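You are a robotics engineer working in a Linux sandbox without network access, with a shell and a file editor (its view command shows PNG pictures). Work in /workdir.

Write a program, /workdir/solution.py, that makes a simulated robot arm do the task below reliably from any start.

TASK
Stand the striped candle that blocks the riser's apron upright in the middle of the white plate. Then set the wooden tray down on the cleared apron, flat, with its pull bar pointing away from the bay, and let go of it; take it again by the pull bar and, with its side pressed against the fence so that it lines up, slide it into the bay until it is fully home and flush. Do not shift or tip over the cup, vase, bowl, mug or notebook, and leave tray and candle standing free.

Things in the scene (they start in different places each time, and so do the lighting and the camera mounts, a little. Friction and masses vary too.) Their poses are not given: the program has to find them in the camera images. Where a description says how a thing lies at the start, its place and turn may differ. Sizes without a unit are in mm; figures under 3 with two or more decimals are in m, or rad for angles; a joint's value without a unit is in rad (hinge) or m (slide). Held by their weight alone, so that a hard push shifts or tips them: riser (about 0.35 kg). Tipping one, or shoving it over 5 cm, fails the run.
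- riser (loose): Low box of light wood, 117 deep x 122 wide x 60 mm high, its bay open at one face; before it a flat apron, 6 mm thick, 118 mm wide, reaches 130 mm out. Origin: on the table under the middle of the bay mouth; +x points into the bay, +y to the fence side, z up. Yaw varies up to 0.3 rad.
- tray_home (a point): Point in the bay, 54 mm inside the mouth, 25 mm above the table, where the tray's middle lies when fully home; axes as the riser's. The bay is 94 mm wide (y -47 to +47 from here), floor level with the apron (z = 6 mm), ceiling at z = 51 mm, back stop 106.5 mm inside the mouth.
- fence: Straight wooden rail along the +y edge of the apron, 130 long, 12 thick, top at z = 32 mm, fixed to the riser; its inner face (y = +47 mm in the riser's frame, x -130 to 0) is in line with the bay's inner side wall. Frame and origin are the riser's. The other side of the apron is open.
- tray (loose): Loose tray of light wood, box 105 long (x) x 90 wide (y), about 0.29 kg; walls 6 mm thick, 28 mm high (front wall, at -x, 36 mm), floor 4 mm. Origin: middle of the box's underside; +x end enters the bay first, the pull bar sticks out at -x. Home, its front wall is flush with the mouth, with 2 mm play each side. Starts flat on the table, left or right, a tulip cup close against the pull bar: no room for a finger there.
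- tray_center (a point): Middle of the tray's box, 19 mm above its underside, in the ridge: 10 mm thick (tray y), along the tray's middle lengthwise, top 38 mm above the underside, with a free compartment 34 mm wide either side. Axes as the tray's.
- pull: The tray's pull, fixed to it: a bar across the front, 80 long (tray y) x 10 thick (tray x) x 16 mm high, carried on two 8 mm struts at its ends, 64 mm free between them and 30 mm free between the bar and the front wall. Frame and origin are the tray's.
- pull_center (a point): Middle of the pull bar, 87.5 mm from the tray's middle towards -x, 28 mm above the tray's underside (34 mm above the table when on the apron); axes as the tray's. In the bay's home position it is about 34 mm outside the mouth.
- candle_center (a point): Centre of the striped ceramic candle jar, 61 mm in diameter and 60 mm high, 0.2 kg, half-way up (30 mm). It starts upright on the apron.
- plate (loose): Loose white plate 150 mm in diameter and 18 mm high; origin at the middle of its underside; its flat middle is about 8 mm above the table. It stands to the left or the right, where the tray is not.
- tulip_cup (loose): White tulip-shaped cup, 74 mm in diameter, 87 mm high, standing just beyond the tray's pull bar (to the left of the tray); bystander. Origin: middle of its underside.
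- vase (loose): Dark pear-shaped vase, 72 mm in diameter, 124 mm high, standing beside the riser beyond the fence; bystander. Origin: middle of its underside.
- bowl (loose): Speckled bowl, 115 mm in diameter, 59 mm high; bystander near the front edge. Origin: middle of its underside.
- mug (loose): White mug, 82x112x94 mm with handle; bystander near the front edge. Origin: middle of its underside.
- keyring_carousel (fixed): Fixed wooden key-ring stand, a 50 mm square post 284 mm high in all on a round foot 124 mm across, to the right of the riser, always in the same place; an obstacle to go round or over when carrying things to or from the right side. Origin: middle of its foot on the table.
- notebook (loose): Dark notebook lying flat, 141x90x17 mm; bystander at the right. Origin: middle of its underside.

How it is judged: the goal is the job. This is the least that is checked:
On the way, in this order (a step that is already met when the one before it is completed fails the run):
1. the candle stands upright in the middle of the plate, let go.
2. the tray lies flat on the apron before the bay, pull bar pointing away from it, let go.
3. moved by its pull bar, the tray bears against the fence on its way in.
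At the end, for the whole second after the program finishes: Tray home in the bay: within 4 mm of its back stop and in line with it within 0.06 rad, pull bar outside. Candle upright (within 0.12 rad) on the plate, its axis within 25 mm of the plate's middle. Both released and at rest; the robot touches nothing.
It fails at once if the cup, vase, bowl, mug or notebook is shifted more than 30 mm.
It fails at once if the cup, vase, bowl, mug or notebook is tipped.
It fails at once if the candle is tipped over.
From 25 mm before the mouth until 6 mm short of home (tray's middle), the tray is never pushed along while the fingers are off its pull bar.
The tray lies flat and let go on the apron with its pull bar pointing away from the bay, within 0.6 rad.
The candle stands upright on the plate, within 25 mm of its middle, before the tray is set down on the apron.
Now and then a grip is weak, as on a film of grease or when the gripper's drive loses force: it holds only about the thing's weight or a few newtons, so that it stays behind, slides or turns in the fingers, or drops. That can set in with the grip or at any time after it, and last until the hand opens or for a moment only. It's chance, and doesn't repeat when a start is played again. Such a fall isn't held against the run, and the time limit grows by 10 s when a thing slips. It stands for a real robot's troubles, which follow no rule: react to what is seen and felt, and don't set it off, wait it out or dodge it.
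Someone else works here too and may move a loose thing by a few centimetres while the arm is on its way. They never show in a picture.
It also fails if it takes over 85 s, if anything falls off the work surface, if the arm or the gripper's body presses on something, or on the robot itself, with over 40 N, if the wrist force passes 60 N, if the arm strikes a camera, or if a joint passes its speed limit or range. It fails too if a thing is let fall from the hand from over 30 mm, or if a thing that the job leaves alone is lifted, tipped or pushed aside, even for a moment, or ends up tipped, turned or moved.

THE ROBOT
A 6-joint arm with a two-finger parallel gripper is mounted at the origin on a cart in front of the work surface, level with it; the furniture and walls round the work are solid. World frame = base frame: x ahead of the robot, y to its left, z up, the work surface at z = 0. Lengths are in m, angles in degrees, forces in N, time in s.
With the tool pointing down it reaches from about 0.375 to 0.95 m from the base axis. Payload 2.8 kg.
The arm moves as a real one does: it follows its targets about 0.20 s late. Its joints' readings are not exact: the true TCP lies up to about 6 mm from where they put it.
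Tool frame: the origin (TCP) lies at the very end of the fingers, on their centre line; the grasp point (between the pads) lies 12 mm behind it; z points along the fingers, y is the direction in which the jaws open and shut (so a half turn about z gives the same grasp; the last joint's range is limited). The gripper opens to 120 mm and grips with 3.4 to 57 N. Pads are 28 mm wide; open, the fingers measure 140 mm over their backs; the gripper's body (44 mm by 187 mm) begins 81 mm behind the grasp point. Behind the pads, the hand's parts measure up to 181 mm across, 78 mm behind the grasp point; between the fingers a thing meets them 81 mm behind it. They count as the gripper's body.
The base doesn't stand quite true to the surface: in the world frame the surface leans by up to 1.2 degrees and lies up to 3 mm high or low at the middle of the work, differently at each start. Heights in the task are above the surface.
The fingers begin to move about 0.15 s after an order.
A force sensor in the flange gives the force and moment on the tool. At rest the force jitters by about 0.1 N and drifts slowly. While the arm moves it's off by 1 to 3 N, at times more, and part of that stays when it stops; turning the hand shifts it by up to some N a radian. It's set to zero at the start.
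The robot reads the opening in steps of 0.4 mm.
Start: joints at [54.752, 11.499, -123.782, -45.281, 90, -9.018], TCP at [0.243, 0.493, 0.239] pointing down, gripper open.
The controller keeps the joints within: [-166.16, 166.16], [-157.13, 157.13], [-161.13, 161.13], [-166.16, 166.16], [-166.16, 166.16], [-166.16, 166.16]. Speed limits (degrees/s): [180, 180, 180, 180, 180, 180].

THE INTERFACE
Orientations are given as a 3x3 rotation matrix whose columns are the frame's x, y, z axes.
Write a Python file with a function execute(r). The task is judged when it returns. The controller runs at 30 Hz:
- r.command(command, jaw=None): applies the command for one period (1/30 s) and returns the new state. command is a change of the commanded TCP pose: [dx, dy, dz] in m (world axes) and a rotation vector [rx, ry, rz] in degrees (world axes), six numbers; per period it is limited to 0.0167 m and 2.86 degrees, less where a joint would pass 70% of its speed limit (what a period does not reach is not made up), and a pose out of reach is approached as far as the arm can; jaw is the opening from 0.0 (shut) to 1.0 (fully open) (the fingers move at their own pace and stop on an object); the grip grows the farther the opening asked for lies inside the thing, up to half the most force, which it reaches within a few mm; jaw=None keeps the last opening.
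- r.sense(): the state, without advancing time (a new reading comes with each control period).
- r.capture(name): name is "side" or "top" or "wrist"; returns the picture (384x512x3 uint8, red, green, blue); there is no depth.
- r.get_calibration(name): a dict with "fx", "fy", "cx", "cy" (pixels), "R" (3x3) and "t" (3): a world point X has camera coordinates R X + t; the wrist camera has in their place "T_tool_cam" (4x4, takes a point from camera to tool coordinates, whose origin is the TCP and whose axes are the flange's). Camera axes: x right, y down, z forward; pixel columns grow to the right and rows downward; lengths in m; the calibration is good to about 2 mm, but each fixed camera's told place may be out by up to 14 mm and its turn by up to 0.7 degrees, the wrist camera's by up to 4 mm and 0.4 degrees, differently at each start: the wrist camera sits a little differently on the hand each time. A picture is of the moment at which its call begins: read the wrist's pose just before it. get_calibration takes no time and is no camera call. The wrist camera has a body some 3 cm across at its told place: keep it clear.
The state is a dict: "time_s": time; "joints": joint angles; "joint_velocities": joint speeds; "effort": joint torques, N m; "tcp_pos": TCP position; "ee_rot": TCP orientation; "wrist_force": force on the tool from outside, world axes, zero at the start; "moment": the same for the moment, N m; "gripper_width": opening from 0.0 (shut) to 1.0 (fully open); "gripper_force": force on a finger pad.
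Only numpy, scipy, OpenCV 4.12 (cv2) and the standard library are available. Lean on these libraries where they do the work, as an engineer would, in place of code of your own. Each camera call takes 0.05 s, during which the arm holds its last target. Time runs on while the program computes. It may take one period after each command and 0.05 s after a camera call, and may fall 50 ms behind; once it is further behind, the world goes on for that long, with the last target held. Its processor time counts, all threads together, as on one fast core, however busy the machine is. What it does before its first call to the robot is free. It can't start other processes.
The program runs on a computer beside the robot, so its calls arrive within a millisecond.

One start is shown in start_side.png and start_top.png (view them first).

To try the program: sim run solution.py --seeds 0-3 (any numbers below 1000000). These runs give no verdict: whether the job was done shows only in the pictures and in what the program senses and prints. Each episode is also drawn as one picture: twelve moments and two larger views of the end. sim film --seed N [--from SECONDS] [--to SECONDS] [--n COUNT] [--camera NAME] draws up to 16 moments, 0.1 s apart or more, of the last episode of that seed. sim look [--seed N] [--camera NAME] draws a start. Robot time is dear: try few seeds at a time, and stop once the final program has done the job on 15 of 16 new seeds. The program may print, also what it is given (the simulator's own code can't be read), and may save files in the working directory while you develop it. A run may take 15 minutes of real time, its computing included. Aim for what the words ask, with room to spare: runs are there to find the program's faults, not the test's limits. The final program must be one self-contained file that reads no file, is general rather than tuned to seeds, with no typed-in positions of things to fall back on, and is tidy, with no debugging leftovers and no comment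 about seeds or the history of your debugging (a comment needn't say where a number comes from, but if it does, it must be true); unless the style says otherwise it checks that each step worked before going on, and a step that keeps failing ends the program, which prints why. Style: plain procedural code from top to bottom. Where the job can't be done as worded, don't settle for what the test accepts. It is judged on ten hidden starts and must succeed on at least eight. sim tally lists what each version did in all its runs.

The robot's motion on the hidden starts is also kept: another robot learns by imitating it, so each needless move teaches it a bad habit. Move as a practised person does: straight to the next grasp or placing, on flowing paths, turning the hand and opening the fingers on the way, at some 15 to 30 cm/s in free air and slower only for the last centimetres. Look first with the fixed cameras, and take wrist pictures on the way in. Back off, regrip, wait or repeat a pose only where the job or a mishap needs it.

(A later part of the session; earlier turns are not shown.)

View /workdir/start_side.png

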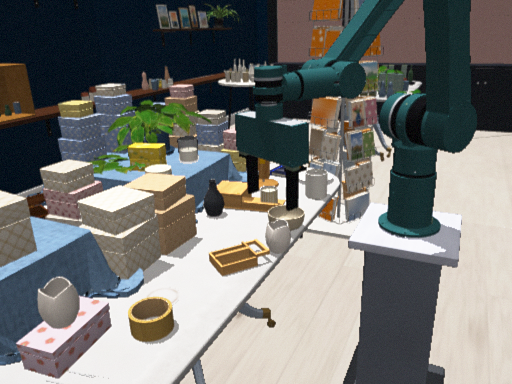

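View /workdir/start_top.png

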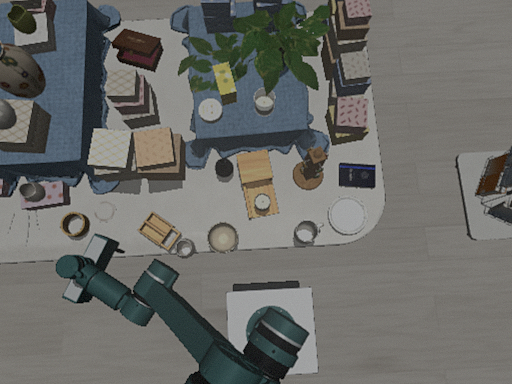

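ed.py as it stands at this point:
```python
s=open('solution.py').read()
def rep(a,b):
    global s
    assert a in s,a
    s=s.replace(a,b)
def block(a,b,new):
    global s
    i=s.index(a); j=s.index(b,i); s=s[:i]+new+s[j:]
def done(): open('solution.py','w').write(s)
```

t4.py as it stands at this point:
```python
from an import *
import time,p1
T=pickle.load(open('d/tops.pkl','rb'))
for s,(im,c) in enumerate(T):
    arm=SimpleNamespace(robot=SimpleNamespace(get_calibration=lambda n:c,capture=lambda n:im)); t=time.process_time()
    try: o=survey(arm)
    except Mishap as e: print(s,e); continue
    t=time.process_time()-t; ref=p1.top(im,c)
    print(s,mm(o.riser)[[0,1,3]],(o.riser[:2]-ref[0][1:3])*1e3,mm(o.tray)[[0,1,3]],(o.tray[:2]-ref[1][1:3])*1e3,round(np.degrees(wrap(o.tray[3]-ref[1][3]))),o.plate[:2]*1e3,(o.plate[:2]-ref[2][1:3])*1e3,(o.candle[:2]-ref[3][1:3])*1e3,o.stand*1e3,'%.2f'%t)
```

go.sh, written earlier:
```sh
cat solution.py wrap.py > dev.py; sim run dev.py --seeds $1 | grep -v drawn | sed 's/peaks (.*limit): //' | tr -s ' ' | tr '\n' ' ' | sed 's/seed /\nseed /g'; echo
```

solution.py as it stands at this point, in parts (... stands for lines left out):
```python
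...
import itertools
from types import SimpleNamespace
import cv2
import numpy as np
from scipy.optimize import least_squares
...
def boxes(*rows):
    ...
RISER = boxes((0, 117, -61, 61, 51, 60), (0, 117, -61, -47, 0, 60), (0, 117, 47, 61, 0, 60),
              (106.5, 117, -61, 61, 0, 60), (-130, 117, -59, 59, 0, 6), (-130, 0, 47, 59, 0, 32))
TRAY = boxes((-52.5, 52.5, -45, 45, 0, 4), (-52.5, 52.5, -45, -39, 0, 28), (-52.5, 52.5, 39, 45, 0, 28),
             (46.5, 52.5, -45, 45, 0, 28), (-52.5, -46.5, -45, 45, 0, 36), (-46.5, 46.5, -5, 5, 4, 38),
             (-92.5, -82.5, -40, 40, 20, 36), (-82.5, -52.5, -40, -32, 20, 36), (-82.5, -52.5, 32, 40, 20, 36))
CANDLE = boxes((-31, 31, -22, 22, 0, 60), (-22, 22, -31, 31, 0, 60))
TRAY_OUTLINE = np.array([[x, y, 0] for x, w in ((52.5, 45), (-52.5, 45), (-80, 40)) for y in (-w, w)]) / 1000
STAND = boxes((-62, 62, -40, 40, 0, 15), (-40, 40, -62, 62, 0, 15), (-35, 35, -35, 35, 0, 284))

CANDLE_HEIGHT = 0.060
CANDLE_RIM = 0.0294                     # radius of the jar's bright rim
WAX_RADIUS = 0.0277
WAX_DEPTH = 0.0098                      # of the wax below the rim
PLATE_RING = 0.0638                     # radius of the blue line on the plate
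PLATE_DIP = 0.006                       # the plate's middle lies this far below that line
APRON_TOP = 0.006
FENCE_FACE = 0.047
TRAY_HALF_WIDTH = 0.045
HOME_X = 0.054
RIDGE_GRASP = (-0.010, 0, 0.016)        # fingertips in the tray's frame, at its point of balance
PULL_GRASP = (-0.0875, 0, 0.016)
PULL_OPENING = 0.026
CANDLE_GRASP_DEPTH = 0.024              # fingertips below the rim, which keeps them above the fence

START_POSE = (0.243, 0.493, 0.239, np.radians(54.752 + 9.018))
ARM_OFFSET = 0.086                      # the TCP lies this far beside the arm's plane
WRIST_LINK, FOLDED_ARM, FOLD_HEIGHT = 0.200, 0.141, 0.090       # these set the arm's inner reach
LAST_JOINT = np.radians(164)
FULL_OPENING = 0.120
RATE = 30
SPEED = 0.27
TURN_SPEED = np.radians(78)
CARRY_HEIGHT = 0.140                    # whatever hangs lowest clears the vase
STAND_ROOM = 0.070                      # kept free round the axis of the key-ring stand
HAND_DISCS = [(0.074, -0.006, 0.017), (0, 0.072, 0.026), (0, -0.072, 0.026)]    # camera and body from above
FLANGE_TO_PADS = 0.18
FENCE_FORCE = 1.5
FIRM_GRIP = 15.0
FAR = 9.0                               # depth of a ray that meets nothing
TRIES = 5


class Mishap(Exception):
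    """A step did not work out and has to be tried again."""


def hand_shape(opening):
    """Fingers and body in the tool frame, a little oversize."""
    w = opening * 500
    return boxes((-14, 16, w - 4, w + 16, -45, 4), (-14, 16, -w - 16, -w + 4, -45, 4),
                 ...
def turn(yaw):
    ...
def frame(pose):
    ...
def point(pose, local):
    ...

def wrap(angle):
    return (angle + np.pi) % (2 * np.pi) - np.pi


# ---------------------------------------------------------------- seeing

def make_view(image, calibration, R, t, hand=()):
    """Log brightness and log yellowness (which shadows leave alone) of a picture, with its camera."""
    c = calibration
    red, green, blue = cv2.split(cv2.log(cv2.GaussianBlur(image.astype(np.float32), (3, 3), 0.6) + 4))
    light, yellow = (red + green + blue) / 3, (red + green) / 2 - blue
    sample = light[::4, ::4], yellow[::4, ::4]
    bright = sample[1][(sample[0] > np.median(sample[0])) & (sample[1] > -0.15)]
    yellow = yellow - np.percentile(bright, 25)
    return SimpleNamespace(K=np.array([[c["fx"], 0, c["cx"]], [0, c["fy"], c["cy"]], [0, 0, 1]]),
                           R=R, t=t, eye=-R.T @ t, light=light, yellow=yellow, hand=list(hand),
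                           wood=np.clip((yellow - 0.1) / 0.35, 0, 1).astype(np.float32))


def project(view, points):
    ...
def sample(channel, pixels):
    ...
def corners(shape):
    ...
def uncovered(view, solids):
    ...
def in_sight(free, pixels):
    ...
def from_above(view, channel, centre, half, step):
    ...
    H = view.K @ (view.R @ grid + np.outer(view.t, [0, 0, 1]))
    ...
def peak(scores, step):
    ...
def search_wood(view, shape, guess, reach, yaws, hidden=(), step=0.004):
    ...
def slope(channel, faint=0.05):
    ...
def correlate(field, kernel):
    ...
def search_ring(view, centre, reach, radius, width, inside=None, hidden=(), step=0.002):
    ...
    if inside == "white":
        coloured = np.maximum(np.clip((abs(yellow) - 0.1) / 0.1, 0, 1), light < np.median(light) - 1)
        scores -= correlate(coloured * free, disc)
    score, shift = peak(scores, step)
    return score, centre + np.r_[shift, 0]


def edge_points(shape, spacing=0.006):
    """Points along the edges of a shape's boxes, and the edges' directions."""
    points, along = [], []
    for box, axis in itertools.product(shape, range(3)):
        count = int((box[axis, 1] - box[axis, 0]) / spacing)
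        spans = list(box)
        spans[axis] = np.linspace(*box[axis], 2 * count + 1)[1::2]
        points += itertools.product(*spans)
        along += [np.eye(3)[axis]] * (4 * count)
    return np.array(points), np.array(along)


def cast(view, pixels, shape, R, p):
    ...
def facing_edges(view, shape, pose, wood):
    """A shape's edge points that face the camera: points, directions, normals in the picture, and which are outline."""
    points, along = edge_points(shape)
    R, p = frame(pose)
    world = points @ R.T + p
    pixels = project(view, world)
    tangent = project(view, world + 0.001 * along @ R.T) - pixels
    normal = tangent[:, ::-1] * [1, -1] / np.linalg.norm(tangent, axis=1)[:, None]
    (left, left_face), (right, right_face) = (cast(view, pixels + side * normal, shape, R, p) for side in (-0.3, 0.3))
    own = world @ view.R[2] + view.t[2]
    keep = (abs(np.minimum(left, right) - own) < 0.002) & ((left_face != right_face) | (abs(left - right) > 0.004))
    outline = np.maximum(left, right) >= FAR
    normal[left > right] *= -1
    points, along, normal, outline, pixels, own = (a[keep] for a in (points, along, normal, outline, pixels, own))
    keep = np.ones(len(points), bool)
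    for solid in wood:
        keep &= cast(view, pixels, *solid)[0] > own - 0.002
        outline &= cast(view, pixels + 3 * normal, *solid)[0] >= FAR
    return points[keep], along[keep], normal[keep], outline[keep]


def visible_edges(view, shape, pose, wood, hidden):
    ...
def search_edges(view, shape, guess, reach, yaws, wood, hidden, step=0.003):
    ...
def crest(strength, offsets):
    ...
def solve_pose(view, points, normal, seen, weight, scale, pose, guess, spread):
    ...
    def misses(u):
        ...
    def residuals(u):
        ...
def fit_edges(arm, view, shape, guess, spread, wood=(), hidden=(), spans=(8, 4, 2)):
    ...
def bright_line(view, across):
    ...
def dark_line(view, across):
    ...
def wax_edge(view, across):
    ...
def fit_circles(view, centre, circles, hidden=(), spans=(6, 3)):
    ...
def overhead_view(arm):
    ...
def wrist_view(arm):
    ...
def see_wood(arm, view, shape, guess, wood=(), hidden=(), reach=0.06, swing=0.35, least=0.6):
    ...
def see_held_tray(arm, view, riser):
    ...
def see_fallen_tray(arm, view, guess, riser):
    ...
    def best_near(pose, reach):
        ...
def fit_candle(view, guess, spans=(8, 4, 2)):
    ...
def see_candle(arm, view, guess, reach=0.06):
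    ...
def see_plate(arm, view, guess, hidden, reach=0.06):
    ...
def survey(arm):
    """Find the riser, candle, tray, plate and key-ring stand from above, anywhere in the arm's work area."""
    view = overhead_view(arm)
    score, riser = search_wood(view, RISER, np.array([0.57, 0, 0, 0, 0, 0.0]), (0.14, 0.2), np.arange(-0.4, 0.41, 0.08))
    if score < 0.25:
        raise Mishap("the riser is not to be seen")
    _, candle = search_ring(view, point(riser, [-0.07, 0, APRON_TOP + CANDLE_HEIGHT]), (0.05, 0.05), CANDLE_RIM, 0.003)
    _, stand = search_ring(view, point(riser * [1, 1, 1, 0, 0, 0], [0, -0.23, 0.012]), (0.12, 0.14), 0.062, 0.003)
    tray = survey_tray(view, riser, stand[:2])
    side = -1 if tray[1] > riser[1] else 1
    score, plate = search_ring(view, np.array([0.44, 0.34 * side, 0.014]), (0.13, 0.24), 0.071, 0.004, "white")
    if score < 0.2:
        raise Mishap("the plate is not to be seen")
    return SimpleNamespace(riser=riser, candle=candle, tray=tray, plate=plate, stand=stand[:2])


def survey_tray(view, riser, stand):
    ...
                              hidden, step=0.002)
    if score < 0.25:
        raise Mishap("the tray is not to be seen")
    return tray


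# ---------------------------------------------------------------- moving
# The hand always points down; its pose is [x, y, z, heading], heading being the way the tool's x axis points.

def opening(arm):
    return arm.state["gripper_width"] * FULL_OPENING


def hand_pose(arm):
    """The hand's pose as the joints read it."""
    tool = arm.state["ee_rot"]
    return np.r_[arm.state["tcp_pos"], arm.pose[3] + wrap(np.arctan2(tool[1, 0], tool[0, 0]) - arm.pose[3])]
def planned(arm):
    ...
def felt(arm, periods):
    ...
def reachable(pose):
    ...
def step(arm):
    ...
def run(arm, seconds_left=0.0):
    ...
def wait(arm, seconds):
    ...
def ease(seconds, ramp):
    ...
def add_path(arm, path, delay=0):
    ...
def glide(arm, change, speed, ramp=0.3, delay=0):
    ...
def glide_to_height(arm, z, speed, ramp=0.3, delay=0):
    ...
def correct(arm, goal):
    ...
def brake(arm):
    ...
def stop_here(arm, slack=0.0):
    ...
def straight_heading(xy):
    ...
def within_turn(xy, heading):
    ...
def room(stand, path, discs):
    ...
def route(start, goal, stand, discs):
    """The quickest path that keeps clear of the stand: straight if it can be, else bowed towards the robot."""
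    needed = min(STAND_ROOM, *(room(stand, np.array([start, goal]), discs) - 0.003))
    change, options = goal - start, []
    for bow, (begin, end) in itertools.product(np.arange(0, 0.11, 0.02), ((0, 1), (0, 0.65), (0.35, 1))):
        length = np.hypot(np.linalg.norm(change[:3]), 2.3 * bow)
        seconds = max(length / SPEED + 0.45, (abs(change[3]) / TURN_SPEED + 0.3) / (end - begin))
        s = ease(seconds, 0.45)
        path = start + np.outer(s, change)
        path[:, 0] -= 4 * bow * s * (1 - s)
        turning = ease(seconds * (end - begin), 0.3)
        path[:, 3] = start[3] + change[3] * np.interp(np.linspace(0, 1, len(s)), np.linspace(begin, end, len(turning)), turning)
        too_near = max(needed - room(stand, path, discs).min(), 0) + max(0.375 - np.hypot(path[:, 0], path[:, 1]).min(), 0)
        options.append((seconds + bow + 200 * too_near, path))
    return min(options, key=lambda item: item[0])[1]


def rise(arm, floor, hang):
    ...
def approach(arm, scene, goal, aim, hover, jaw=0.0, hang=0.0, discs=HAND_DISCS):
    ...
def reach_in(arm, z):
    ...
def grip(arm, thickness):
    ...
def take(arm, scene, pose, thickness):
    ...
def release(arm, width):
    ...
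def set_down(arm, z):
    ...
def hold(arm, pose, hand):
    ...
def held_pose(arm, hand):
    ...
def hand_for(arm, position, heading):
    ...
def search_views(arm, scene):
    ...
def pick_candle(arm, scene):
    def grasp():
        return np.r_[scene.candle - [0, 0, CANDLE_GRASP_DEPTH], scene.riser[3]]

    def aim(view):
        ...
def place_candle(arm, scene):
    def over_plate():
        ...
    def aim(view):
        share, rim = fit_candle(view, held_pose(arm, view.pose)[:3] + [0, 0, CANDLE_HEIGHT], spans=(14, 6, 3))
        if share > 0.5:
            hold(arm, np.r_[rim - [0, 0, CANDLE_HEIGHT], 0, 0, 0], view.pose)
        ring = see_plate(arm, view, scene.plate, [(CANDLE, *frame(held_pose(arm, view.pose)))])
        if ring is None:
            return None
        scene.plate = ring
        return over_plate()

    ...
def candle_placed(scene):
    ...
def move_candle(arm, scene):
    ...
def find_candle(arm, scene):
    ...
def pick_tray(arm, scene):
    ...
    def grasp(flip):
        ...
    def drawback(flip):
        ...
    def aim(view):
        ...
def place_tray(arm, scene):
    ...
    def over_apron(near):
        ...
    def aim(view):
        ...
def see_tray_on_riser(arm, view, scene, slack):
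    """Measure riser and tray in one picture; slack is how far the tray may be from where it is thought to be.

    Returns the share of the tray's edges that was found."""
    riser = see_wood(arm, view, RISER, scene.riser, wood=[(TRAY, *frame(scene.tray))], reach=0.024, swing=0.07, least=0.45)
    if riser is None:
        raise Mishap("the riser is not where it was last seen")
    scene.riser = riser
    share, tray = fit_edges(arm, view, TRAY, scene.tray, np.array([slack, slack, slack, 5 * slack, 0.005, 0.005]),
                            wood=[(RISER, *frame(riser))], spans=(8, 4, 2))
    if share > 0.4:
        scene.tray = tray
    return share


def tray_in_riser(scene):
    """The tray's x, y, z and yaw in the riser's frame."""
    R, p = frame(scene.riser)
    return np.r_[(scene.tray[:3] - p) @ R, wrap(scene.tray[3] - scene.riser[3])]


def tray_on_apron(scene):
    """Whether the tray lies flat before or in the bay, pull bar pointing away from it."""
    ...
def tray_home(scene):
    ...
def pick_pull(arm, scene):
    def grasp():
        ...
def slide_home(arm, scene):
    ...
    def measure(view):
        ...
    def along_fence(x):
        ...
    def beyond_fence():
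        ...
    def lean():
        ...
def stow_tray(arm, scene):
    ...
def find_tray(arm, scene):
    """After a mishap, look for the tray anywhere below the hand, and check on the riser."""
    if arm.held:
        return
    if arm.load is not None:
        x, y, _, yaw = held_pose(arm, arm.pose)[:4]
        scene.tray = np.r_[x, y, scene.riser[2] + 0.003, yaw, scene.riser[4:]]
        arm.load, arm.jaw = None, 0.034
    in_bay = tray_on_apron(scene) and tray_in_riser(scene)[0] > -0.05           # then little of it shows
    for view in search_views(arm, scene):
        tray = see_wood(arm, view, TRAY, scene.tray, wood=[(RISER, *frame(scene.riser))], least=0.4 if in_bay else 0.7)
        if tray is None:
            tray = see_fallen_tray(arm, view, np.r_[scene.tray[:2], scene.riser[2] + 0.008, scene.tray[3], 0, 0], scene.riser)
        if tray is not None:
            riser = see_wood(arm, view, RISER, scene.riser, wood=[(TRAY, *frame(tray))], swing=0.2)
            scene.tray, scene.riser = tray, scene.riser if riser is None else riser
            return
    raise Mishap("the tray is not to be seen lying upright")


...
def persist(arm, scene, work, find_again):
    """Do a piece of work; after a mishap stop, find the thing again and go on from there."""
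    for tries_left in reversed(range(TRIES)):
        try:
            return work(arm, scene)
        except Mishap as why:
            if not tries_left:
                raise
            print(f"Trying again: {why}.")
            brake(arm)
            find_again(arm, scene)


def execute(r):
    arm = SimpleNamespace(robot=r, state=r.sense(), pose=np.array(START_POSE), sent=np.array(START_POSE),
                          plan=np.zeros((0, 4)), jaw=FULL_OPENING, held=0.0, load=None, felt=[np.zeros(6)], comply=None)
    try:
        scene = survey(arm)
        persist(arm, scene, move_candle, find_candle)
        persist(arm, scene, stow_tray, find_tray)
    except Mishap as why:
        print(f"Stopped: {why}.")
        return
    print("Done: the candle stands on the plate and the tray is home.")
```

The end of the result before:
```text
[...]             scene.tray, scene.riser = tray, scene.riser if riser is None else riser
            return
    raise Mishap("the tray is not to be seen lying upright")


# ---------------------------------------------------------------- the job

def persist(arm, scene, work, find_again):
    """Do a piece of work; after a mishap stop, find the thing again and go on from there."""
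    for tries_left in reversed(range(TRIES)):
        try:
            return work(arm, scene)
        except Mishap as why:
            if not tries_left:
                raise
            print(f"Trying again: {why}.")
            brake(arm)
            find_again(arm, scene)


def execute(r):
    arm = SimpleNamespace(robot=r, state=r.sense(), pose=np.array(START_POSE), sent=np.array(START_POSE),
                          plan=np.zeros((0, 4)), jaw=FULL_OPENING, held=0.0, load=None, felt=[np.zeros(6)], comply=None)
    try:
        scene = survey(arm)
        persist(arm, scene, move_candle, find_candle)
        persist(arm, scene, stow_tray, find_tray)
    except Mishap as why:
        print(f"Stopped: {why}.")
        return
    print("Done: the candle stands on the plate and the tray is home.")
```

```bash
cd /workdir; python3 - <<'E'
import ed,re
from ed import *
block("    for tries_left in reversed","\n\ndef execute",'''    mishap = None
    for _ in range(TRIES):
        try:
            if mishap:
                print(f"Trying again: {mishap}.")
                brake(arm)
                find_again(arm, scene)
            work(arm, scene)
            return
        except Mishap as why:
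            mishap = why
    raise mishap
''')
block("        share, rim = fit_candle(view, held_pose(arm","        ring = see_plate(arm, view, scene.plate, [(CANDLE, *frame(held_pose(arm, view.pose)))])",'''        for slid in 0, 0.010, 0.020:
            share, rim = fit_candle(view, held_pose(arm, view.pose)[:3] + [0, 0, CANDLE_HEIGHT - slid], spans=(12, 6, 3))
            if share > 0.55:
                hold(arm, np.r_[rim - [0, 0, CANDLE_HEIGHT], 0, 0, 0], view.pose)
                break
''')
rep('''        return np.r_[scene.candle - [0, 0, CANDLE_GRASP_DEPTH], scene.riser[3]]
''','''        R, p = frame(scene.riser)
        x, y, z = (scene.candle - p) @ R
        by_fence = -0.14 < x < 0 and abs(y) < 0.04
        margin = max(APRON_TOP + CANDLE_HEIGHT - z, 0) if by_fence else 0
        return np.r_[scene.candle + [0, 0, margin - CANDLE_GRASP_DEPTH], scene.riser[3]]
''')
rep('''    sample = light[::4, ::4], yellow[::4, ::4]
    bright = sample[1][(sample[0] > np.median(sample[0])) & (sample[1] > -0.15)]
    yellow = yellow - np.percentile(bright, 25)
''','''    some_light, some_yellow = light[::4, ::4], yellow[::4, ::4]
    table = np.percentile(some_yellow[(some_light >= np.median(some_light)) & (some_yellow > -0.15)], 25)
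    yellow = yellow - table
''')
rep("def make_view(image, calibration, R, t, hand=()):","def make_view(image, c, R, t, hand=()):"); rep("    c = calibration\n","")
rep('''"""Log brightness and log yellowness (which shadows leave alone) of a picture, with its camera."""''','''"""A picture's log brightness and its yellowness over the table's, which shadows leave alone, with its camera."""''')
rep("def edge_points(shape, spacing=0.006):","def edge_points(shape):"); rep("/ spacing)","/ 0.006)"); rep('"""Points along the edges','"""Points every 6 mm along the edges')
s=ed.s
s=re.sub(r'\bstep\b(?!\()(?=[^\n]*)',lambda m:'\0',s)
out=[]
for line in s.split('\n'):
    out.append(line.replace('\0','step') if ('"""' in line) else line.replace('\0','cell'))
ed.s='\n'.join(out)
block("CANDLE_HEIGHT = ","class Mishap",'''CANDLE_HEIGHT = 0.060
CANDLE_RIM = 0.0294                     # radius of the jar's bright rim
WAX_RADIUS = 0.0277
WAX_DEPTH = 0.0098                      # of the wax below the rim
PLATE_RING = 0.0638                     # radius of the blue line on the plate
PLATE_DIP = 0.006                       # the plate's middle lies this far below that line
APRON_TOP = 0.006
FENCE_FACE = 0.047
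TRAY_HALF_WIDTH = 0.045
HOME_X = 0.054
FAR = 9.0                               # depth of a ray that meets nothing

START_POSE = (0.243, 0.493, 0.239, np.radians(54.752 + 9.018))
ARM_OFFSET = 0.086                      # the TCP lies this far beside the arm's plane
WRIST_LINK, FOLDED_ARM, FOLD_HEIGHT = 0.200, 0.141, 0.090       # these set the arm's inner reach
LAST_JOINT = np.radians(164)
FULL_OPENING = 0.120
FLANGE_TO_PADS = 0.18
HAND_DISCS = [(0.074, -0.006, 0.017), (0, 0.072, 0.026), (0, -0.072, 0.026)]    # camera and body: x, y, radius
RATE = 30

RIDGE_GRASP = (-0.010, 0, 0.016)        # fingertips in the tray's frame, near its point of balance
PULL_GRASP = (-0.0875, 0, 0.016)
PULL_OPENING = 0.026
CANDLE_GRASP_DEPTH = 0.024              # fingertips below the rim, which keeps them above the fence
SPEED = 0.27
TURN_SPEED = np.radians(78)
CARRY_HEIGHT = 0.140                    # whatever hangs lowest clears the vase
STAND_ROOM = 0.070                      # kept free round the axis of the key-ring stand
FENCE_FORCE = 1.5
FIRM_GRIP = 15.0
TRIES = 6


''')
rep("""        shown, light, yellow, wooden = (from_above(view, channel, guess[:3] + [0, 0, height], [(n + size) * cell] * 2, cell)
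""","""        centre, half = guess[:3] + [0, 0, height], [(n + size) * cell] * 2
        shown, light, yellow, wooden = (from_above(view, channel, centre, half, cell)
""")
rep('''"""A shape's edge points that face the camera: points, directions, normals in the picture, and which are outline."""''','''"""A shape's edge points that face the camera: points, directions, normals in the picture, which are outline."""''')
rep("""    score, riser = search_wood(view, RISER, np.array([0.57, 0, 0, 0, 0, 0.0]), (0.14, 0.2), np.arange(-0.4, 0.41, 0.08))""","""    ahead = np.array([0.57, 0, 0, 0, 0, 0])
    score, riser = search_wood(view, RISER, ahead, (0.14, 0.2), np.arange(-0.4, 0.41, 0.08))""")
rep("""        path[:, 3] = start[3] + change[3] * np.interp(np.linspace(0, 1, len(s)), np.linspace(begin, end, len(turning)), turning)
        too_near = max(needed - room(stand, path, discs).min(), 0) + max(0.375 - np.hypot(path[:, 0], path[:, 1]).min(), 0)
        options.append((seconds + bow + 200 * too_near, path))""","""        turned = np.interp(np.linspace(0, 1, len(s)), np.linspace(begin, end, len(turning)), turning)
        path[:, 3] = start[3] + change[3] * turned
        near_stand = max(needed - room(stand, path, discs).min(), 0)
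        near_base = max(0.375 - np.hypot(path[:, 0], path[:, 1]).min(), 0)
        options.append((seconds + bow + 200 * (near_stand + near_base), path))""")
rep("""            share, rim = fit_candle(view, held_pose(arm, view.pose)[:3] + [0, 0, CANDLE_HEIGHT - slid], spans=(12, 6, 3))""","""            guess = held_pose(arm, view.pose)[:3] + [0, 0, CANDLE_HEIGHT - slid]
            share, rim = fit_candle(view, guess, spans=(12, 6, 3))""")
rep("""    riser = see_wood(arm, view, RISER, scene.riser, wood=[(TRAY, *frame(scene.tray))], reach=0.024, swing=0.07, least=0.45)""","""    riser = see_wood(arm, view, RISER, scene.riser, wood=[(TRAY, *frame(scene.tray))],
                     reach=0.024, swing=0.07, least=0.45)""")
rep("""        tray = see_wood(arm, view, TRAY, scene.tray, wood=[(RISER, *frame(scene.riser))], least=0.4 if in_bay else 0.7)
        if tray is None:
            tray = see_fallen_tray(arm, view, np.r_[scene.tray[:2], scene.riser[2] + 0.008, scene.tray[3], 0, 0], scene.riser)""","""        tray = see_wood(arm, view, TRAY, scene.tray, wood=[(RISER, *frame(scene.riser))], least=0.4 if in_bay else 0.7)
        if tray is None:
            guess = np.r_[scene.tray[:2], scene.riser[2] + 0.008, scene.tray[3], 0, 0]
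            tray = see_fallen_tray(arm, view, guess, scene.riser)""")
rep("""plan=np.zeros((0, 4)), jaw=FULL_OPENING, held=0.0, load=None, felt=[np.zeros(6)], comply=None)""","""plan=np.zeros((0, 4)), comply=None, felt=[np.zeros(6)],
                          jaw=FULL_OPENING, held=0.0, load=None)""")
rep("heading being the way the tool's x axis points.\n","""heading being the way the tool's x axis points.
# arm.pose is the present target and arm.plan the steps still to come; arm.held is the thickness of the thing
# in hand (0 if none) and arm.load its pose relative to the hand.
""")
done()
E
awk 'length>120{print FILENAME": "FNR}' solution.py; python3 -m pyflakes solution.py 2>&1 | head; grep -n cell solution.py | grep '#'; sed -n '/^def fit_edges/,/^def take/p' solution.py; python3 t4.py | cut -c1-110 | tail -3
```

```bash
cd /workdir; sh go.sh 100-105; python3 sm.py 35 36 37 38 39 40
```

```text
solution.py: 388
def fit_edges(arm, view, shape, guess, spread, wood=(), hidden=(), spans=(8, 4, 2)):
    """Refine a wooden thing's pose on its edges, with other wood or hiding solids in the picture.

    Returns the share of its edges found in place, and the pose."""
    pose = guess
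    for span in spans:
        points, normal, outline = visible_edges(view, shape, pose, wood, hidden)
        if len(points) < 25:
            return 0.0, guess
        pixels = project(view, point(pose, points))
        offsets = np.arange(-span, span + 0.1, 0.5)
        lines, across = pixels[:, None] + offsets[:, None] * normal[:, None], 0.5 * normal[:, None]
        fall, shade = (sample(c, lines - across) - sample(c, lines + across) for c in (view.yellow, view.light))
        fall *= sample(view.wood, lines + 5 * across) < 0.7
        shift, strength = crest(np.where(outline[:, None], fall, abs(shade)), offsets)
        seen = (pixels * normal).sum(1) + shift + 0.8 * outline        # rounded edges show a little inside
        weight = np.where(outline, 1.0, 0.6 if span <= 4 else 0.3) * (strength > 0.035)
        pose, misses = solve_pose(view, points, normal, seen, weight, max(span / 6, 0.5), pose, guess, spread)
        step(arm)
    return np.average((abs(misses) < 1.3) & (weight > 0), weights=np.where(outline, 1.0, 0.3)), pose


def bright_line(view, across):
    return across(view.light, 0) - np.maximum(across(view.light, -2.5), across(view.light, 2.5))


def dark_line(view, across):
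    return np.minimum(across(view.light, -2.5), across(view.light, 2.5)) - across(view.light, 0)


def wax_edge(view, across):
    inner = across(view.yellow, -1)
    return (inner - across(view.yellow, 1)) * (inner < 0.33)


def fit_circles(view, centre, circles, hidden=(), spans=(6, 3)):
    """Refine the centre of a round thing from its circles, each given as radius, depth below centre and look.

    Returns the largest share that was found of any circle, and the centre."""
    angles = np.linspace(0, 2 * np.pi, 72, endpoint=False)
    spokes = np.c_[np.cos(angles), np.sin(angles), 0 * angles]
    free = uncovered(view, hidden)
    pose = guess = np.r_[centre, 0, 0, 0]
    for span in spans:
        offsets, parts = np.arange(-span, span + 0.1, 0.5), []
        for radius, depth, look in circles:
            points = radius * spokes
            far_side = spokes @ (view.eye - pose[:3]) < radius
            points[far_side, 2] = -depth            # on the near side the rim stands before a sunken circle
            pixels = project(view, point(pose, points))
            normal = project(view, point(pose, points + 0.001 * spokes)) - pixels
            normal /= np.linalg.norm(normal, axis=1)[:, None]
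            lines = pixels[:, None] + offsets[:, None] * normal[:, None]
            shift, strength = crest(look(view, lambda c, side: sample(c, lines + side * normal[:, None])), offsets)
            parts.append((points, normal, (pixels * normal).sum(1) + shift, strength > 0.03, in_sight(free, pixels)))
        points, normal, seen, found, shown = map(np.concatenate, zip(*parts))
        pose, misses = solve_pose(view, points, normal, seen, found & shown, span / 5, pose, guess,
                                  np.array([0.02, 0.02, 0.02, 0.01, 0.02, 0.02]))
    hits, shown = (flags.reshape(len(circles), -1).sum(1) for flags in (found & shown & (abs(misses) < 1.2), shown))
    return (hits / np.maximum(shown, 40)).max(), pose[:3]


def overhead_view(arm):
    c = arm.robot.get_calibration("top")
    return make_view(arm.robot.capture("top"), c, np.array(c["R"]), np.array(c["t"]))


def wrist_view(arm):
    """A wrist picture; view.pose is the hand's [x, y, z, heading] at that moment."""
    state = arm.state = arm.robot.sense()
    image = arm.robot.capture("wrist")
    c = arm.robot.get_calibration("wrist")
    mount, tool, tcp = np.array(c["T_tool_cam"]), state["ee_rot"], state["tcp_pos"]
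    R, pose = (tool @ mount[:3, :3]).T, hand_pose(arm)
    view = make_view(image, c, R, -R @ (tcp + tool @ mount[:3, 3]), [(hand_shape(opening(arm)), tool, tcp)])
    view.pose = pose
    step(arm)
    return view


def see_wood(arm, view, shape, guess, wood=(), hidden=(), reach=0.06, swing=0.35, least=0.6):
    """Pose of the riser or the tray, which may have been moved since guess; None if it is not made out."""
    count = round(swing / 0.07)
    on_top = list(hidden) + list(wood if shape is RISER else ())
    _, gain, coarse = search_edges(view, shape, guess, reach, guess[3] + 0.07 * np.arange(-count, count + 1), wood, on_top)
    step(arm)
    spread = np.array([0.005, 0.005, 0.006, 0.05, 0.008, 0.008])
    spans = (round(2.4 / (view.eye[2] - guess[2])), 4, 2)
    share, pose = fit_edges(arm, view, shape, guess, spread, wood, hidden, spans)
    if share < 0.7 or gain > 0.02:
        moved_share, moved = fit_edges(arm, view, shape, coarse, spread, wood, hidden, spans)
        if moved_share > max(share + 0.1, least + 0.1):
            return moved
    return pose if share > least else None


def see_held_tray(arm, view, riser):
    """Pose of the tray in hand, where it may have slid or tilted; or None."""
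    wood, spread = [(RISER, *frame(riser))], np.array([0.004, 0.004, 0.005, 0.03, 0.05, 0.05])
    share, pose = fit_edges(arm, view, TRAY, held_pose(arm, view.pose), spread, wood, spans=(10, 4, 2))
    if share < 0.75:
        again = fit_edges(arm, view, TRAY, pose, 3 * spread, wood, spans=(28, 18, 10, 4, 2))
        share, pose = max((share, pose), again, key=lambda item: item[0])
    return pose if share > 0.55 else None


def see_fallen_tray(arm, view, guess, riser):
    """Pose of the tray when it may lie anywhere near guess, turned any way and somewhat tilted; or None."""
    def best_near(pose, reach):
        step(arm)
        return search_edges(view, TRAY, pose, reach, pose[3] + np.array([-0.14, -0.07, 0, 0.07, 0.14]), wood, ())

    wood, spread = [(RISER, *frame(riser))], np.array([0.008, 0.008, 0.015, 0.08, 0.1, 0.1])
    rough = sorted((best_near(guess + [0, 0, 0, angle, 0, 0], 0.15) for angle in np.radians(np.arange(0, 360, 20))),
                   key=lambda item: -item[0])
    starts = [guess] + [best_near(pose, 0.015)[2] for _, _, pose in rough[:4]]
    share, pose = max((fit_edges(arm, view, TRAY, start, spread, wood, spans=(10, 7, 4, 2)) for start in starts),
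                      key=lambda item: item[0])
    return pose if share > 0.78 else None


def fit_candle(view, guess, spans=(8, 4, 2)):
    return fit_circles(view, guess, [(CANDLE_RIM, 0, bright_line), (WAX_RADIUS, WAX_DEPTH, wax_edge)], spans=spans)


def see_candle(arm, view, guess, reach=0.06):
    """Middle of the upright candle's rim, or None."""
    _, coarse = search_ring(view, guess, (reach, reach), 0.0265, 0.002, "wax", cell=0.0015)
    step(arm)
    share, rim = fit_candle(view, coarse)
    step(arm)
    return rim if share > 0.5 and abs(rim[2] - guess[2]) < 0.02 else None


def see_plate(arm, view, guess, hidden, reach=0.06):
    """Middle of the plate's blue line, or None."""
    _, coarse = search_ring(view, guess, (reach, reach), 0.069, 0.005, "white", hidden)
    step(arm)
    share, ring = fit_circles(view, coarse, [(PLATE_RING, 0, dark_line)], hidden, spans=(7, 4, 2))
    step(arm)
    return ring if share > 0.5 and abs(ring[2] - guess[2]) < 0.018 else None


def survey(arm):
    """Find the riser, candle, tray, plate and key-ring stand from above, anywhere in the arm's work area."""
    view = overhead_view(arm)
    ahead = np.array([0.57, 0, 0, 0, 0, 0])
    score, riser = search_wood(view, RISER, ahead, (0.14, 0.2), np.arange(-0.4, 0.41, 0.08))
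    if score < 0.25:
        raise Mishap("the riser is not to be seen")
    _, candle = search_ring(view, point(riser, [-0.07, 0, APRON_TOP + CANDLE_HEIGHT]), (0.05, 0.05), CANDLE_RIM, 0.003)
    _, stand = search_ring(view, point(riser * [1, 1, 1, 0, 0, 0], [0, -0.23, 0.012]), (0.12, 0.14), 0.062, 0.003)
    tray = survey_tray(view, riser, stand[:2])
    side = -1 if tray[1] > riser[1] else 1
    score, plate = search_ring(view, np.array([0.44, 0.34 * side, 0.014]), (0.13, 0.24), 0.071, 0.004, "white")
    if score < 0.2:
        raise Mishap("the plate is not to be seen")
    return SimpleNamespace(riser=riser, candle=candle, tray=tray, plate=plate, stand=stand[:2])


def survey_tray(view, riser, stand):
    hidden = [(RISER, *frame(riser)), (STAND, np.eye(3), np.r_[stand, 0])]
    _, rough = max((search_wood(view, TRAY, np.array([0.44, y, 0, 0, 0, 0]), (0.13, 0.26),
                                np.radians(np.arange(0, 360, 15)), hidden, cell=0.005) for y in (-0.25, 0.35)),
                   key=lambda item: item[0])
    score, tray = search_wood(view, TRAY, rough, (0.012, 0.012), rough[3] + np.radians(np.arange(-10, 11, 2)),
                              hidden, cell=0.002)
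    if score < 0.25:
        raise Mishap("the tray is not to be seen")
    return tray


# ---------------------------------------------------------------- moving
# The hand always points down; its pose is [x, y, z, heading], heading being the way the tool's x axis points.
# arm.pose is the present target and arm.plan the steps still to come; arm.held is the thickness of the thing
# in hand (0 if none) and arm.load its pose relative to the hand.

def opening(arm):
    return arm.state["gripper_width"] * FULL_OPENING


def hand_pose(arm):
    """The hand's pose as the joints read it."""
    tool = arm.state["ee_rot"]
    return np.r_[arm.state["tcp_pos"], arm.pose[3] + wrap(np.arctan2(tool[1, 0], tool[0, 0]) - arm.pose[3])]


def planned(arm):
    return arm.pose + arm.plan.sum(0)


def felt(arm, periods):
    """Force and moment on the tool, averaged over the last periods."""
    return np.mean(arm.felt[-periods:], axis=0)


def reachable(pose):
    """The pose moved out, if need be, from the base to where the folded elbow lets the hand be."""
    ahead = WRIST_LINK + np.sqrt(max(FOLDED_ARM ** 2 - (pose[2] - FOLD_HEIGHT) ** 2, 0))
    return np.r_[pose[:2] * max(np.hypot(ahead, ARM_OFFSET) / np.hypot(*pose[:2]), 1), pose[2:]]


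def step(arm):
    """Carry out one period of the plan, and notice if the thing in hand is gone."""
    target, arm.plan = arm.pose + arm.plan[:1].sum(0), arm.plan[1:]
    if arm.comply:
        target += arm.comply()
    move = reachable(target) - arm.sent
    move /= max(np.linalg.norm(move[:3]) / 0.016, abs(move[3]) / np.radians(2.7), 1)      # the rest is made up later
    arm.pose, arm.sent = target, arm.sent + move
    arm.state = arm.robot.command([*move[:3], 0, 0, np.degrees(move[3])], arm.jaw / FULL_OPENING)
    arm.felt.append(np.r_[arm.state["wrist_force"], arm.state["moment"]])
    if arm.held and opening(arm) < 0.6 * arm.held:
        arm.held = 0.0
        raise Mishap("it slipped out of the fingers")


def run(arm, seconds_left=0.0):
    while len(arm.plan) > seconds_left * RATE:
        step(arm)


def wait(arm, seconds):
    for _ in range(round(seconds * RATE)):
        step(arm)


def ease(seconds, ramp):
    """Progress from 0 to 1 per period: speed up over ramp, cruise, slow down."""
    t = (np.arange(max(2, int(np.ceil(seconds * RATE)))) + 0.5) / RATE
    speed = np.sin(np.pi / 2 * np.minimum(np.minimum(t, t[::-1]) / ramp, 1)) ** 2
    return np.r_[0, np.cumsum(speed) / speed.sum()]


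def add_path(arm, path, delay=0):
    """Lay a path of poses over what is planned already, delay periods from now."""
    steps = np.diff(path, axis=0)
    plan = np.zeros((max(len(arm.plan), delay + len(steps)), 4))
    plan[:len(arm.plan)] = arm.plan
    plan[delay:delay + len(steps)] += steps
    arm.plan = plan


def glide(arm, change, speed, ramp=0.3, delay=0):
    cruise = max(np.linalg.norm(change[:3]) / speed, abs(change[3]) / TURN_SPEED)
    add_path(arm, np.outer(ease(cruise + ramp, ramp), change), delay)


def glide_to_height(arm, z, speed, ramp=0.3, delay=0):
    glide(arm, np.array([0, 0, z - planned(arm)[2], 0]), speed, ramp, delay)


def correct(arm, goal):
    """Bend the planned move so that it ends over goal. Returns the size of the change."""
    change = (goal - planned(arm)) * [1, 1, 0, 1]
    glide(arm, change, 0.12, 0.25)
    return np.linalg.norm(change[:2]) + 0.08 * abs(change[3])


def brake(arm):
    arm.plan = arm.plan[:6] * np.linspace(0.85, 0.1, 6)[:len(arm.plan), None]
    run(arm)


def stop_here(arm, slack=0.0):
    """Drop the plan and pull the target back up to where the lagging arm is."""
    arm.plan = np.array([[0, 0, hand_pose(arm)[2] + slack - arm.pose[2], 0]])


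def straight_heading(xy):
    """The hand's heading at xy with the last joint at zero."""
    return np.arctan2(xy[1], xy[0]) - np.arcsin(ARM_OFFSET / np.hypot(xy[0], xy[1]))


def within_turn(xy, heading):
    """The heading that the last joint can take at xy nearest to the given one, and by how much it misses."""
    straight = straight_heading(xy)
    wanted = wrap(heading - straight)
    return straight + np.clip(wanted, -LAST_JOINT, LAST_JOINT), max(abs(wanted) - LAST_JOINT, 0)


def room(stand, path, discs):
    """Distance from the stand's axis to the hand's outline at each pose of path."""
    x, y, radius = np.transpose(discs)
    centres = (path[:, :1] + 1j * path[:, 1:2]) + (x + 1j * y) * np.exp(1j * path[:, 3:])
    return (abs(centres - complex(*stand)) - radius).min(1)


def route(start, goal, stand, discs):
    """The quickest path that keeps clear of the stand: straight if it can be, else bowed towards the robot."""
    needed = min(STAND_ROOM, *(room(stand, np.array([start, goal]), discs) - 0.003))
    change, options = goal - start, []
    for bow, (begin, end) in itertools.product(np.arange(0, 0.11, 0.02), ((0, 1), (0, 0.65), (0.35, 1))):
        length = np.hypot(np.linalg.norm(change[:3]), 2.3 * bow)
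        seconds = max(length / SPEED + 0.45, (abs(change[3]) / TURN_SPEED + 0.3) / (end - begin))
        s = ease(seconds, 0.45)
        path = start + np.outer(s, change)
        path[:, 0] -= 4 * bow * s * (1 - s)
        turning = ease(seconds * (end - begin), 0.3)
        turned = np.interp(np.linspace(0, 1, len(s)), np.linspace(begin, end, len(turning)), turning)
        path[:, 3] = start[3] + change[3] * turned
        near_stand = max(needed - room(stand, path, discs).min(), 0)
        near_base = max(0.375 - np.hypot(path[:, 0], path[:, 1]).min(), 0)
        options.append((seconds + bow + 200 * (near_stand + near_base), path))
    return min(options, key=lambda item: item[0])[1]


def rise(arm, floor, hang):
    """Start lifting whatever hangs below the fingertips to carrying height."""
    if planned(arm)[2] < floor + hang + CARRY_HEIGHT - 0.005:
        glide_to_height(arm, floor + hang + CARRY_HEIGHT, 0.2)


def approach(arm, scene, goal, aim, hover, jaw=0.0, hang=0.0, discs=HAND_DISCS):
    """Go over the bystanders to hover above goal, while aim(view) corrects goal from two wrist pictures.

    Returns the corrected goal, with the hand still coming down."""
    floor = scene.riser[2]
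    rise(arm, floor, hang)
    while arm.pose[2] < floor + hang + 0.085:
        step(arm)
    arm.jaw = jaw
    if np.linalg.norm(goal[:2] - planned(arm)[:2]) + 0.05 * abs(goal[3] - planned(arm)[3]) > 0.004:
        add_path(arm, route(planned(arm), np.r_[goal[:2], floor + hang + CARRY_HEIGHT, goal[3]], scene.stand, discs))
    run(arm, 0.6)
    early = aim(wrist_view(arm))
    if early is not None:
        goal = early
        correct(arm, goal)
    run(arm, 0.35)
    glide_to_height(arm, goal[2] + hover, 0.16)
    run(arm, 0.3)
    late = aim(wrist_view(arm))
    if late is None and early is None:
        raise Mishap("it is not where it was last seen")
    if late is not None:
        goal = late
        if correct(arm, goal) > 0.006:
            run(arm, 0.15)
    return goal


def reach_in(arm, z):
    """Bring the open fingers down round a thing, giving up if they land on something."""
    glide_to_height(arm, z, 0.1, 0.25)
    rest = felt(arm, 10)[2]
    while len(arm.plan):
        step(arm)
        if felt(arm, 2)[2] - rest > 7:
            stop_here(arm)
            raise Mishap("the fingers landed on something")


def grip(arm, thickness):
    """Close the fingers and check that the thing is between them."""
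    width, arm.jaw = arm.jaw, 0.0
    wait(arm, 0.25)
    for _ in range(RATE // 2):
        before = opening(arm)
        step(arm)
        if abs(opening(arm) - before) < 0.0003:
            break
    closed_to = opening(arm)
    if abs(closed_to - thickness) > 0.005:
        release(arm, width)
        raise Mishap(f"the fingers closed to {1000 * closed_to:.0f} mm, not {1000 * thickness:.0f}")
    arm.held = thickness


def take(arm, scene, pose, thickness):
40 [594.    0.    4.6] [ 0. -2.] [ 457. -247.   28.] [-1. -1.] -2 [500. 444.] [-2.  4.] [-0.5 -0.5] [ 586. -18
41 [594.   76.  -13.8] [ 0. -2.] [ 405. -265.   90.] [-1.  1.] 0 [414. 430.] [ 68. 214.] [-0.5 -0.5] [ 580. -1
42 [574.   40.    4.6] [ 0. -2.] [ 470. -385.  272.] [0. 1.] 2 [450. 388.] [0. 2.] [3.5 1.5] [ 586. -174.] 0.1
```

```text

seed 100: ran (28.36 s, 0.24 s of it while the program computed)  {'wrist_N': 12.57, 'joint_speed': 0.46}  printed:  Done: the candle stands on the plate and the tray is home.  log 38 
seed 101: ran (28.11 s, 0.16 s of it while the program computed)  {'wrist_N': 12.72, 'joint_speed': 0.43}  printed:  Done: the candle stands on the plate and the tray is home.  log 36 
seed 102: ran (27.65 s, 0.32 s of it while the program computed)  {'wrist_N': 14.43, 'joint_speed': 0.43}; upsets: ['plate was moved 26 mm at 1.5 s']  printed:  Done: the candle stands on the plate and the tray is home.  log 35 
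seed 103: ran (35.85 s, 0.38 s of it while the program computed)  {'wrist_N': 13.44, 'joint_speed': 0.62}; upsets: ['plate was moved 18 mm at 1.2 s']  printed:  Trying again: the tray does not go in.  Done: the candle stands on the plate and the tray is home.  log 37 
seed 104: ran (50.28 s, 0.17 s of it while the program computed)  {'wrist_N': 36.83, 'joint_speed': 0.43}  printed:  Trying again: the tray is not fully home.  Trying again: the tray does not lie flat on the apron.  Trying again: it is not where it was last seen.  Trying again: the tray is not to be seen lying upright.  Trying again: the fingers landed on something.  Stopped: the tray is not to be seen lying upright.  log 40 
seed 105: ran (27.67 s, 0.19 s of it while the program computed)  {'wrist_N': 14.31, 'joint_speed': 0.44}; upsets: ['plate was moved 29 mm at 6.5 s']  printed:  Done: the candle stands on the plate and the tray is home.  log 39 6 run 
== log 35 T 26.3 grips 3 j6 90 j3 -159
  C [450.2  37.6  66. ] 1:1.00(-15,-9,-6) 2:1.00(-16,-11,-8)
  P [480. 320.  14.] 3:1.00(-32,3,-5) 4:1.00(-31,3,-6) 5:0.90(-31,4,-5)
  T [ 475. -335.    0.  291.] 6:0.32(-2,-3,-6,-0) 6:0.96(-18,-10,-10,-0) 7:0.93(-19,-10,-12,-0)
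  R [522.   36.    0.   -4.6] 1:0.31(-6,1,11,3) 1:0.90(-16,-15,-10,-2) 2:1.00(-18,-13,-9,-2) 8:0.94(-19,-11,-12,-2) 9:0.99(-18,-13,-8,-2) 9:0.89(-37,-11,-8,-2) 10:0.78(-18,-10,-9,-2) 11:0.77(-19,-8,-4,-2) 11:0.32(-16,5,-10,-2) 12:0.78(-16,-8,-9,-2) 13:0.84(-14,-7,-10,-2) 14:0.70(-14,-6,-9,-1) 14:0.75(-14,-5,-9,-1) 15:0.90(-14,-7,-10,-2)
  candle-plate 1.00 [ 1.7  0.9 53.1]  tray 10:0.92(-61.3,-5.1,6.3,-0.0) 11:0.69(-59.7,-5.8,3.1,-0.4) 12:0.76(-4.8,2.2,6.5,-0.3) 13:0.63(51.0,2.5,7.1,-0.0) 14:0.67(52.1,0.1,6.3,-1.0) 15:0.67(52.8,1.8,7.9,0.2)
  fence N [1.5 2.3 1.3 1.7 2.3 1.5 1.8 1.6] Fz [10.6  8.6  7.2  6.9  8.1  7.5  7.8  8.2]
== log 36 T 26.8 grips 3 j6 95 j3 -153
  C [480.2  88.4  66. ] 1:0.82(1,3,1) 2:1.00(0,1,-3)
  P [ 404. -366.   14.] 3:1.00(5,0,-1) 4:0.95(4,0,-2) 5:0.85(5,1,-2)
  T [468. 470.   0.  66.] 6:0.95(-4,2,-11,2) 7:0.99(-1,2,-8,2)
  R [538.   88.    0.    4.6] 1:0.93(-2,-1,-7,-2) 2:0.99(-5,1,-5,-1) 8:0.92(-3,-2,-6,-2) 9:0.98(-6,1,-5,-1) 9:0.97(-21,-0,-5,-1) 10:0.83(-3,2,-5,-2) 11:0.90(-2,2,-5,-2) 11:0.37(-3,14,-4,-2) 12:0.84(-2,2,-4,-1) 12:0.28(-3,17,-2,-1) 13:0.75(-1,4,-4,-0) 14:0.83(-1,3,-5,-1)
  candle-plate 1.00 [ 0.7 -1.3 52.8]  tray 10:0.93(-60.8,-8.1,6.0,0.2) 11:0.87(-59.6,-6.9,7.0,1.0) 12:0.78(-1.1,0.8,6.3,-1.4) 13:0.64(53.5,-1.6,6.2,-2.2) 14:0.86(53.2,-0.0,7.2,-1.5)
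  fence N [-0.1  0.   0.   0.5  1.8  1.5  1.1  1. ] Fz [10.3  8.9  8.3  8.3 10.1  9.5  8.6  9.4]
== log 37 T 34.5 grips 5 j6 159 j3 -150
  C [494.   23.4  66. ] 1:0.32(0,-12,17) 2:0.94(-1,-28,-4)
  P [442. 380.  14.] 3:1.00(-6,-40,-6) 4:1.00(-5,-40,-5) 5:0.95(-5,-40,-5)
  T [ 404. -250.    0.  114.] 6:0.10(-2,-2,2,0) 6:0.00(6,-15,0,12) 7:0.19(-4,-3,-2,-2) 7:0.96(-4,-28,-6,-0)
  R [566.   52.    0.   13.8] 2:0.12(-9,-4,-3,-1) 2:0.99(-5,-30,-7,-2) 8:0.97(-3,-28,-5,-1) 9:0.99(-6,-30,-7,-2) 9:0.53(-39,-37,-7,-1) 10:0.67(-3,-27,-6,-2) 10:0.69(-2,-27,-6,-2) 11:0.74(-1,-26,-4,-2) 12:0.81(-1,-26,-6,-2) 12:0.60(-2,-25,-4,-2) 13:0.70(-2,-24,-5,-1) 13:0.73(-2,-24,-5,-1) 14:0.75(-1,-25,-5,-1) 15:0.72(-1,-25,-5,-1) 16:0.93(-2,-27,-7,-2) 17:0.93(-2,-27,-6,-2) 18:0.78(-1,-25,-5,-1) 19:0.78(1,-24,-5,-2) 20:0.79(0,-23,-5,-1) 21:0.89(-0,-23,-6,-2)
  candle-plate 1.00 [ 1.4  0.8 52. ]  tray 10:0.96(-60.8,-6.3,6.1,0.1) 11:0.87(-58.5,-5.7,5.0,-0.0) 12:0.86(-4.6,1.8,5.7,-0.3) 13:0.74(50.5,-0.8,4.5,-1.2) 14:0.71(50.9,-0.3,4.6,-1.0) 15:0.71(51.0,0.0,4.5,-0.9) 16:0.79(51.0,-0.6,5.8,-1.0) 16:0.17(86.6,19.6,4.9,0.4) 17:0.80(51.9,1.7,8.0,0.2) 18:0.75(53.5,0.2,7.5,-1.0) 19:0.87(54.0,1.1,7.6,-0.6) 20:0.81(53.9,0.3,6.9,-0.6) 21:0.79(54.5,1.4,7.9,0.3)
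  fence N [ 0.3 -0.3] Fz [2.9 2.8]
== log 38 T 27.1 grips 3 j6 127 j3 -158
  C [428.  -40.6  66. ] 1:0.29(7,13,0) 2:0.85(7,17,0)
  P [444. 396.  14.] 3:0.50(12,10,24) 4:1.00(8,28,-4) 5:0.88(8,28,-3)
  T [ 453. -415.    0.    2.] 6:0.35(1,4,-1,-1) 6:0.73(1,17,-2,-0) 7:0.98(2,22,-3,-0)
  R [502.  -20.    0.   13.8] 2:0.20(8,5,-1,2) 2:0.94(3,20,-6,2) 8:0.77(3,25,-6,1) 9:0.96(3,22,-7,2) 9:0.72(-24,15,-6,2) 10:0.61(2,23,-6,3) 10:0.64(2,23,-7,3) 11:0.75(5,21,-6,2) 11:0.32(2,35,-7,2) 12:0.86(5,22,-5,2) 13:0.72(4,24,-4,2) 13:0.66(4,25,-4,2) 14:0.87(4,23,-4,1)
  candle-plate 0.95 [ 0.6  1.3 52.8]  tray 10:0.90(-60.2,-3.9,7.3,-0.3) 11:0.82(-61.3,-3.2,8.8,0.8) 12:0.66(-1.9,2.1,6.9,-0.3) 13:0.70(54.2,-0.3,7.0,-1.1) 14:0.74(54.8,0.5,7.5,-0.1)
  fence N [0.9 1.5 1.7 1.7 1.7 1.6 2.1 1.4] Fz [9.5 8.1 8.5 9.1 9.7 9.9 8.9 8.8]
== log 39 T 26.4 grips 3 j6 102 j3 -151
  C [496.  22.  66.] 1:0.54(-8,-13,26) 2:0.98(-10,-25,3)
  P [ 458. -328.   14.] 3:0.97(-11,-37,1) 4:1.00(10,-16,0) 5:0.93(11,-16,1)
  T [450. 418.   0. 122.] 6:0.30(8,-4,-4,1) 6:0.97(-18,-20,-3,0) 7:0.95(-19,-20,1,0)
  R [582.  32.   0.   0.] 2:0.05(0,5,1,-1) 2:1.00(-15,-25,-2,0) 8:0.71(-12,-26,-4,1) 9:1.00(-16,-25,-3,0) 9:0.72(-39,-25,-3,0) 10:0.79(-14,-19,-2,1) 11:0.78(-13,-18,-4,0) 11:0.30(-13,-4,-2,1) 12:0.81(-13,-18,-2,1) 13:0.81(-13,-17,-2,1) 14:0.91(-13,-18,-1,0)
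  candle-plate 1.00 [ 1.1 -1.  53.7]  tray 10:0.93(-60.9,-6.0,7.1,-0.0) 11:0.87(-57.4,-4.1,9.8,0.3) 12:0.82(-1.5,1.4,5.8,-0.6) 13:0.83(55.1,-0.2,7.9,-0.9) 14:0.87(54.8,1.3,8.3,-0.3)
  fence N [1.7 2.  1.9 1.6 1.7 1.9 1.  0.4] Fz [12.2  9.5  8.9  8.   8.3  4.7 -2.7 -4.7]
== log 40 T 49.0 grips 3 j6 88 j3 -157
  C [464.9  27.2  66. ] 1:1.00(17,-8,1) 2:1.00(17,-9,-2)
  P [ 444. -306.   14.] 3:1.00(20,-18,-6) 4:1.00(20,-17,-5) 5:0.90(20,-16,-5)
  T [378. 465.   0. 111.] 6:0.14(6,-5,-0,2) 6:0.82(14,-10,3,2) 7:0.90(16,-8,3,2) 19:0.25(234,-478,-15,59) 19:0.29(225,-443,-12,52) 20:0.30(229,-473,-13,60) 20:0.00(213,-467,-12,56) 24:0.82(217,-468,-16,60) 24:0.00(226,-432,-15,60) 25:0.00(217,-468,-16,60) 25:0.03(272,-425,-17,62)
  R [554.   28.    0.   -9.2] 1:0.49(1,-7,-2,1) 1:0.83(14,-9,-3,1) 2:0.97(13,-8,-4,1) 8:0.83(14,-12,-7,-0) 9:1.00(12,-8,-5,1) 9:0.62(-14,-4,-5,1) 10:0.75(13,-9,-6,0) 11:0.77(14,-9,-6,0) 11:0.29(16,4,-6,1) 12:0.85(14,-7,-6,0) 13:0.84(14,-6,-14,0) 14:0.86(18,-6,-5,0) 15:0.90(18,-6,-5,0) 16:0.90(18,-6,-5,0) 18:0.90(19,-6,-5,0) 23:0.97(23,-7,-3,1)
  candle-plate 1.00 [ 0.6 -2.5 51.4]  tray 10:0.82(-60.7,-5.6,7.2,0.0) 11:0.53(-61.2,-5.3,8.1,0.0) 12:0.39(-1.6,2.1,7.6,-0.1) 13:0.44(55.7,3.9,17.2,-0.2) 14:0.52(51.0,3.0,8.6,-0.4) 15:0.58(50.5,1.1,13.1,-0.3) 15:0.30(33.7,-54.1,5.7,19.9) 16:0.61(50.2,1.7,14.7,-0.4) 17:0.64(50.6,1.7,14.2,-0.1) 17:0.40(36.2,-60.5,16.7,7.2) 17:0.41(49.7,0.9,-1.4,0.3) 17:0.00(212.3,-46.4,11.3,91.7) 17:0.06(180.5,-23.8,8.3,179.7) 17:0.00(209.7,50.3,10.9,-100.4) 17:0.03(176.2,41.6,1.4,-167.2) 18:0.28(50.6,-0.1,17.0,-0.3) 18:0.20(81.2,-14.9,9.8,7.6) 18:0.53(49.7,1.6,2.3,1.2) 18:0.84(41.0,-26.9,-6.5,179.9) 18:0.00(48.6,-47.2,9.1,83.6) 18:0.28(-79.2,-71.5,-2.4,-87.2) 18:0.48(34.3,-14.8,1.9,166.9) 21:0.05(38.4,-26.8,-6.5,179.4) 21:0.00(27.5,-19.8,-6.8,176.0) 21:0.00(40.5,-26.7,8.9,-180.0) 21:0.10(-68.8,-197.2,3.8,-122.2) 21:0.15(-44.2,-176.1,2.7,-42.6) 21:0.14(-74.1,-184.2,6.9,-75.6) 21:0.16(-90.4,-165.7,7.7,146.6) 22:0.48(39.6,-20.6,-7.6,179.5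) 22:0.80(25.5,-20.8,-8.8,-179.9) 22:0.71(34.0,-20.1,6.0,-179.5) 22:0.69(-56.5,-12.9,5.9,-179.6) 22:0.66(-72.6,-14.3,5.4,0.2) 22:0.52(-63.1,-5.6,6.5,-90.0) 22:0.15(-3.2,-137.0,9.2,-52.3) 23:0.45(39.9,-20.6,-7.7,179.7) 23:0.83(25.8,-20.8,-9.5,-179.9) 26:0.00(21.2,-20.6,-12.7,180.0) 26:0.35(64.3,30.5,-12.6,-179.2) 26:0.00(20.9,-20.5,8.4,180.0) 26:0.01(167.0,17.3,9.1,-179.9) 26:0.00(59.5,-14.7,9.0,-84.0) 26:0.14(-97.2,-173.7,-1.1,135.7) 26:0.02(-68.8,-167.9,7.6,-127.3) 27:0.35(16.6,-13.2,-11.1,178.1) 27:0.50(0.5,20.6,-12.4,-172.7) 27:0.56(15.1,-11.8,8.9,179.8) 27:0.15(50.3,-15.7,5.5,173.0) 27:0.32(-73.5,-47.3,-4.9,-90.2) 27:0.32(-73.6,-47.3,-5.0,-90.2) 27:0.65(-81.1,-11.6,-17.6,94.1)
  fence N [ 0.6  1.9  2.   1.6  1.1  0.4 -0. ] Fz [ 9.8  9.8  9.7  9.2  8.3  3.8 -2.6]
```

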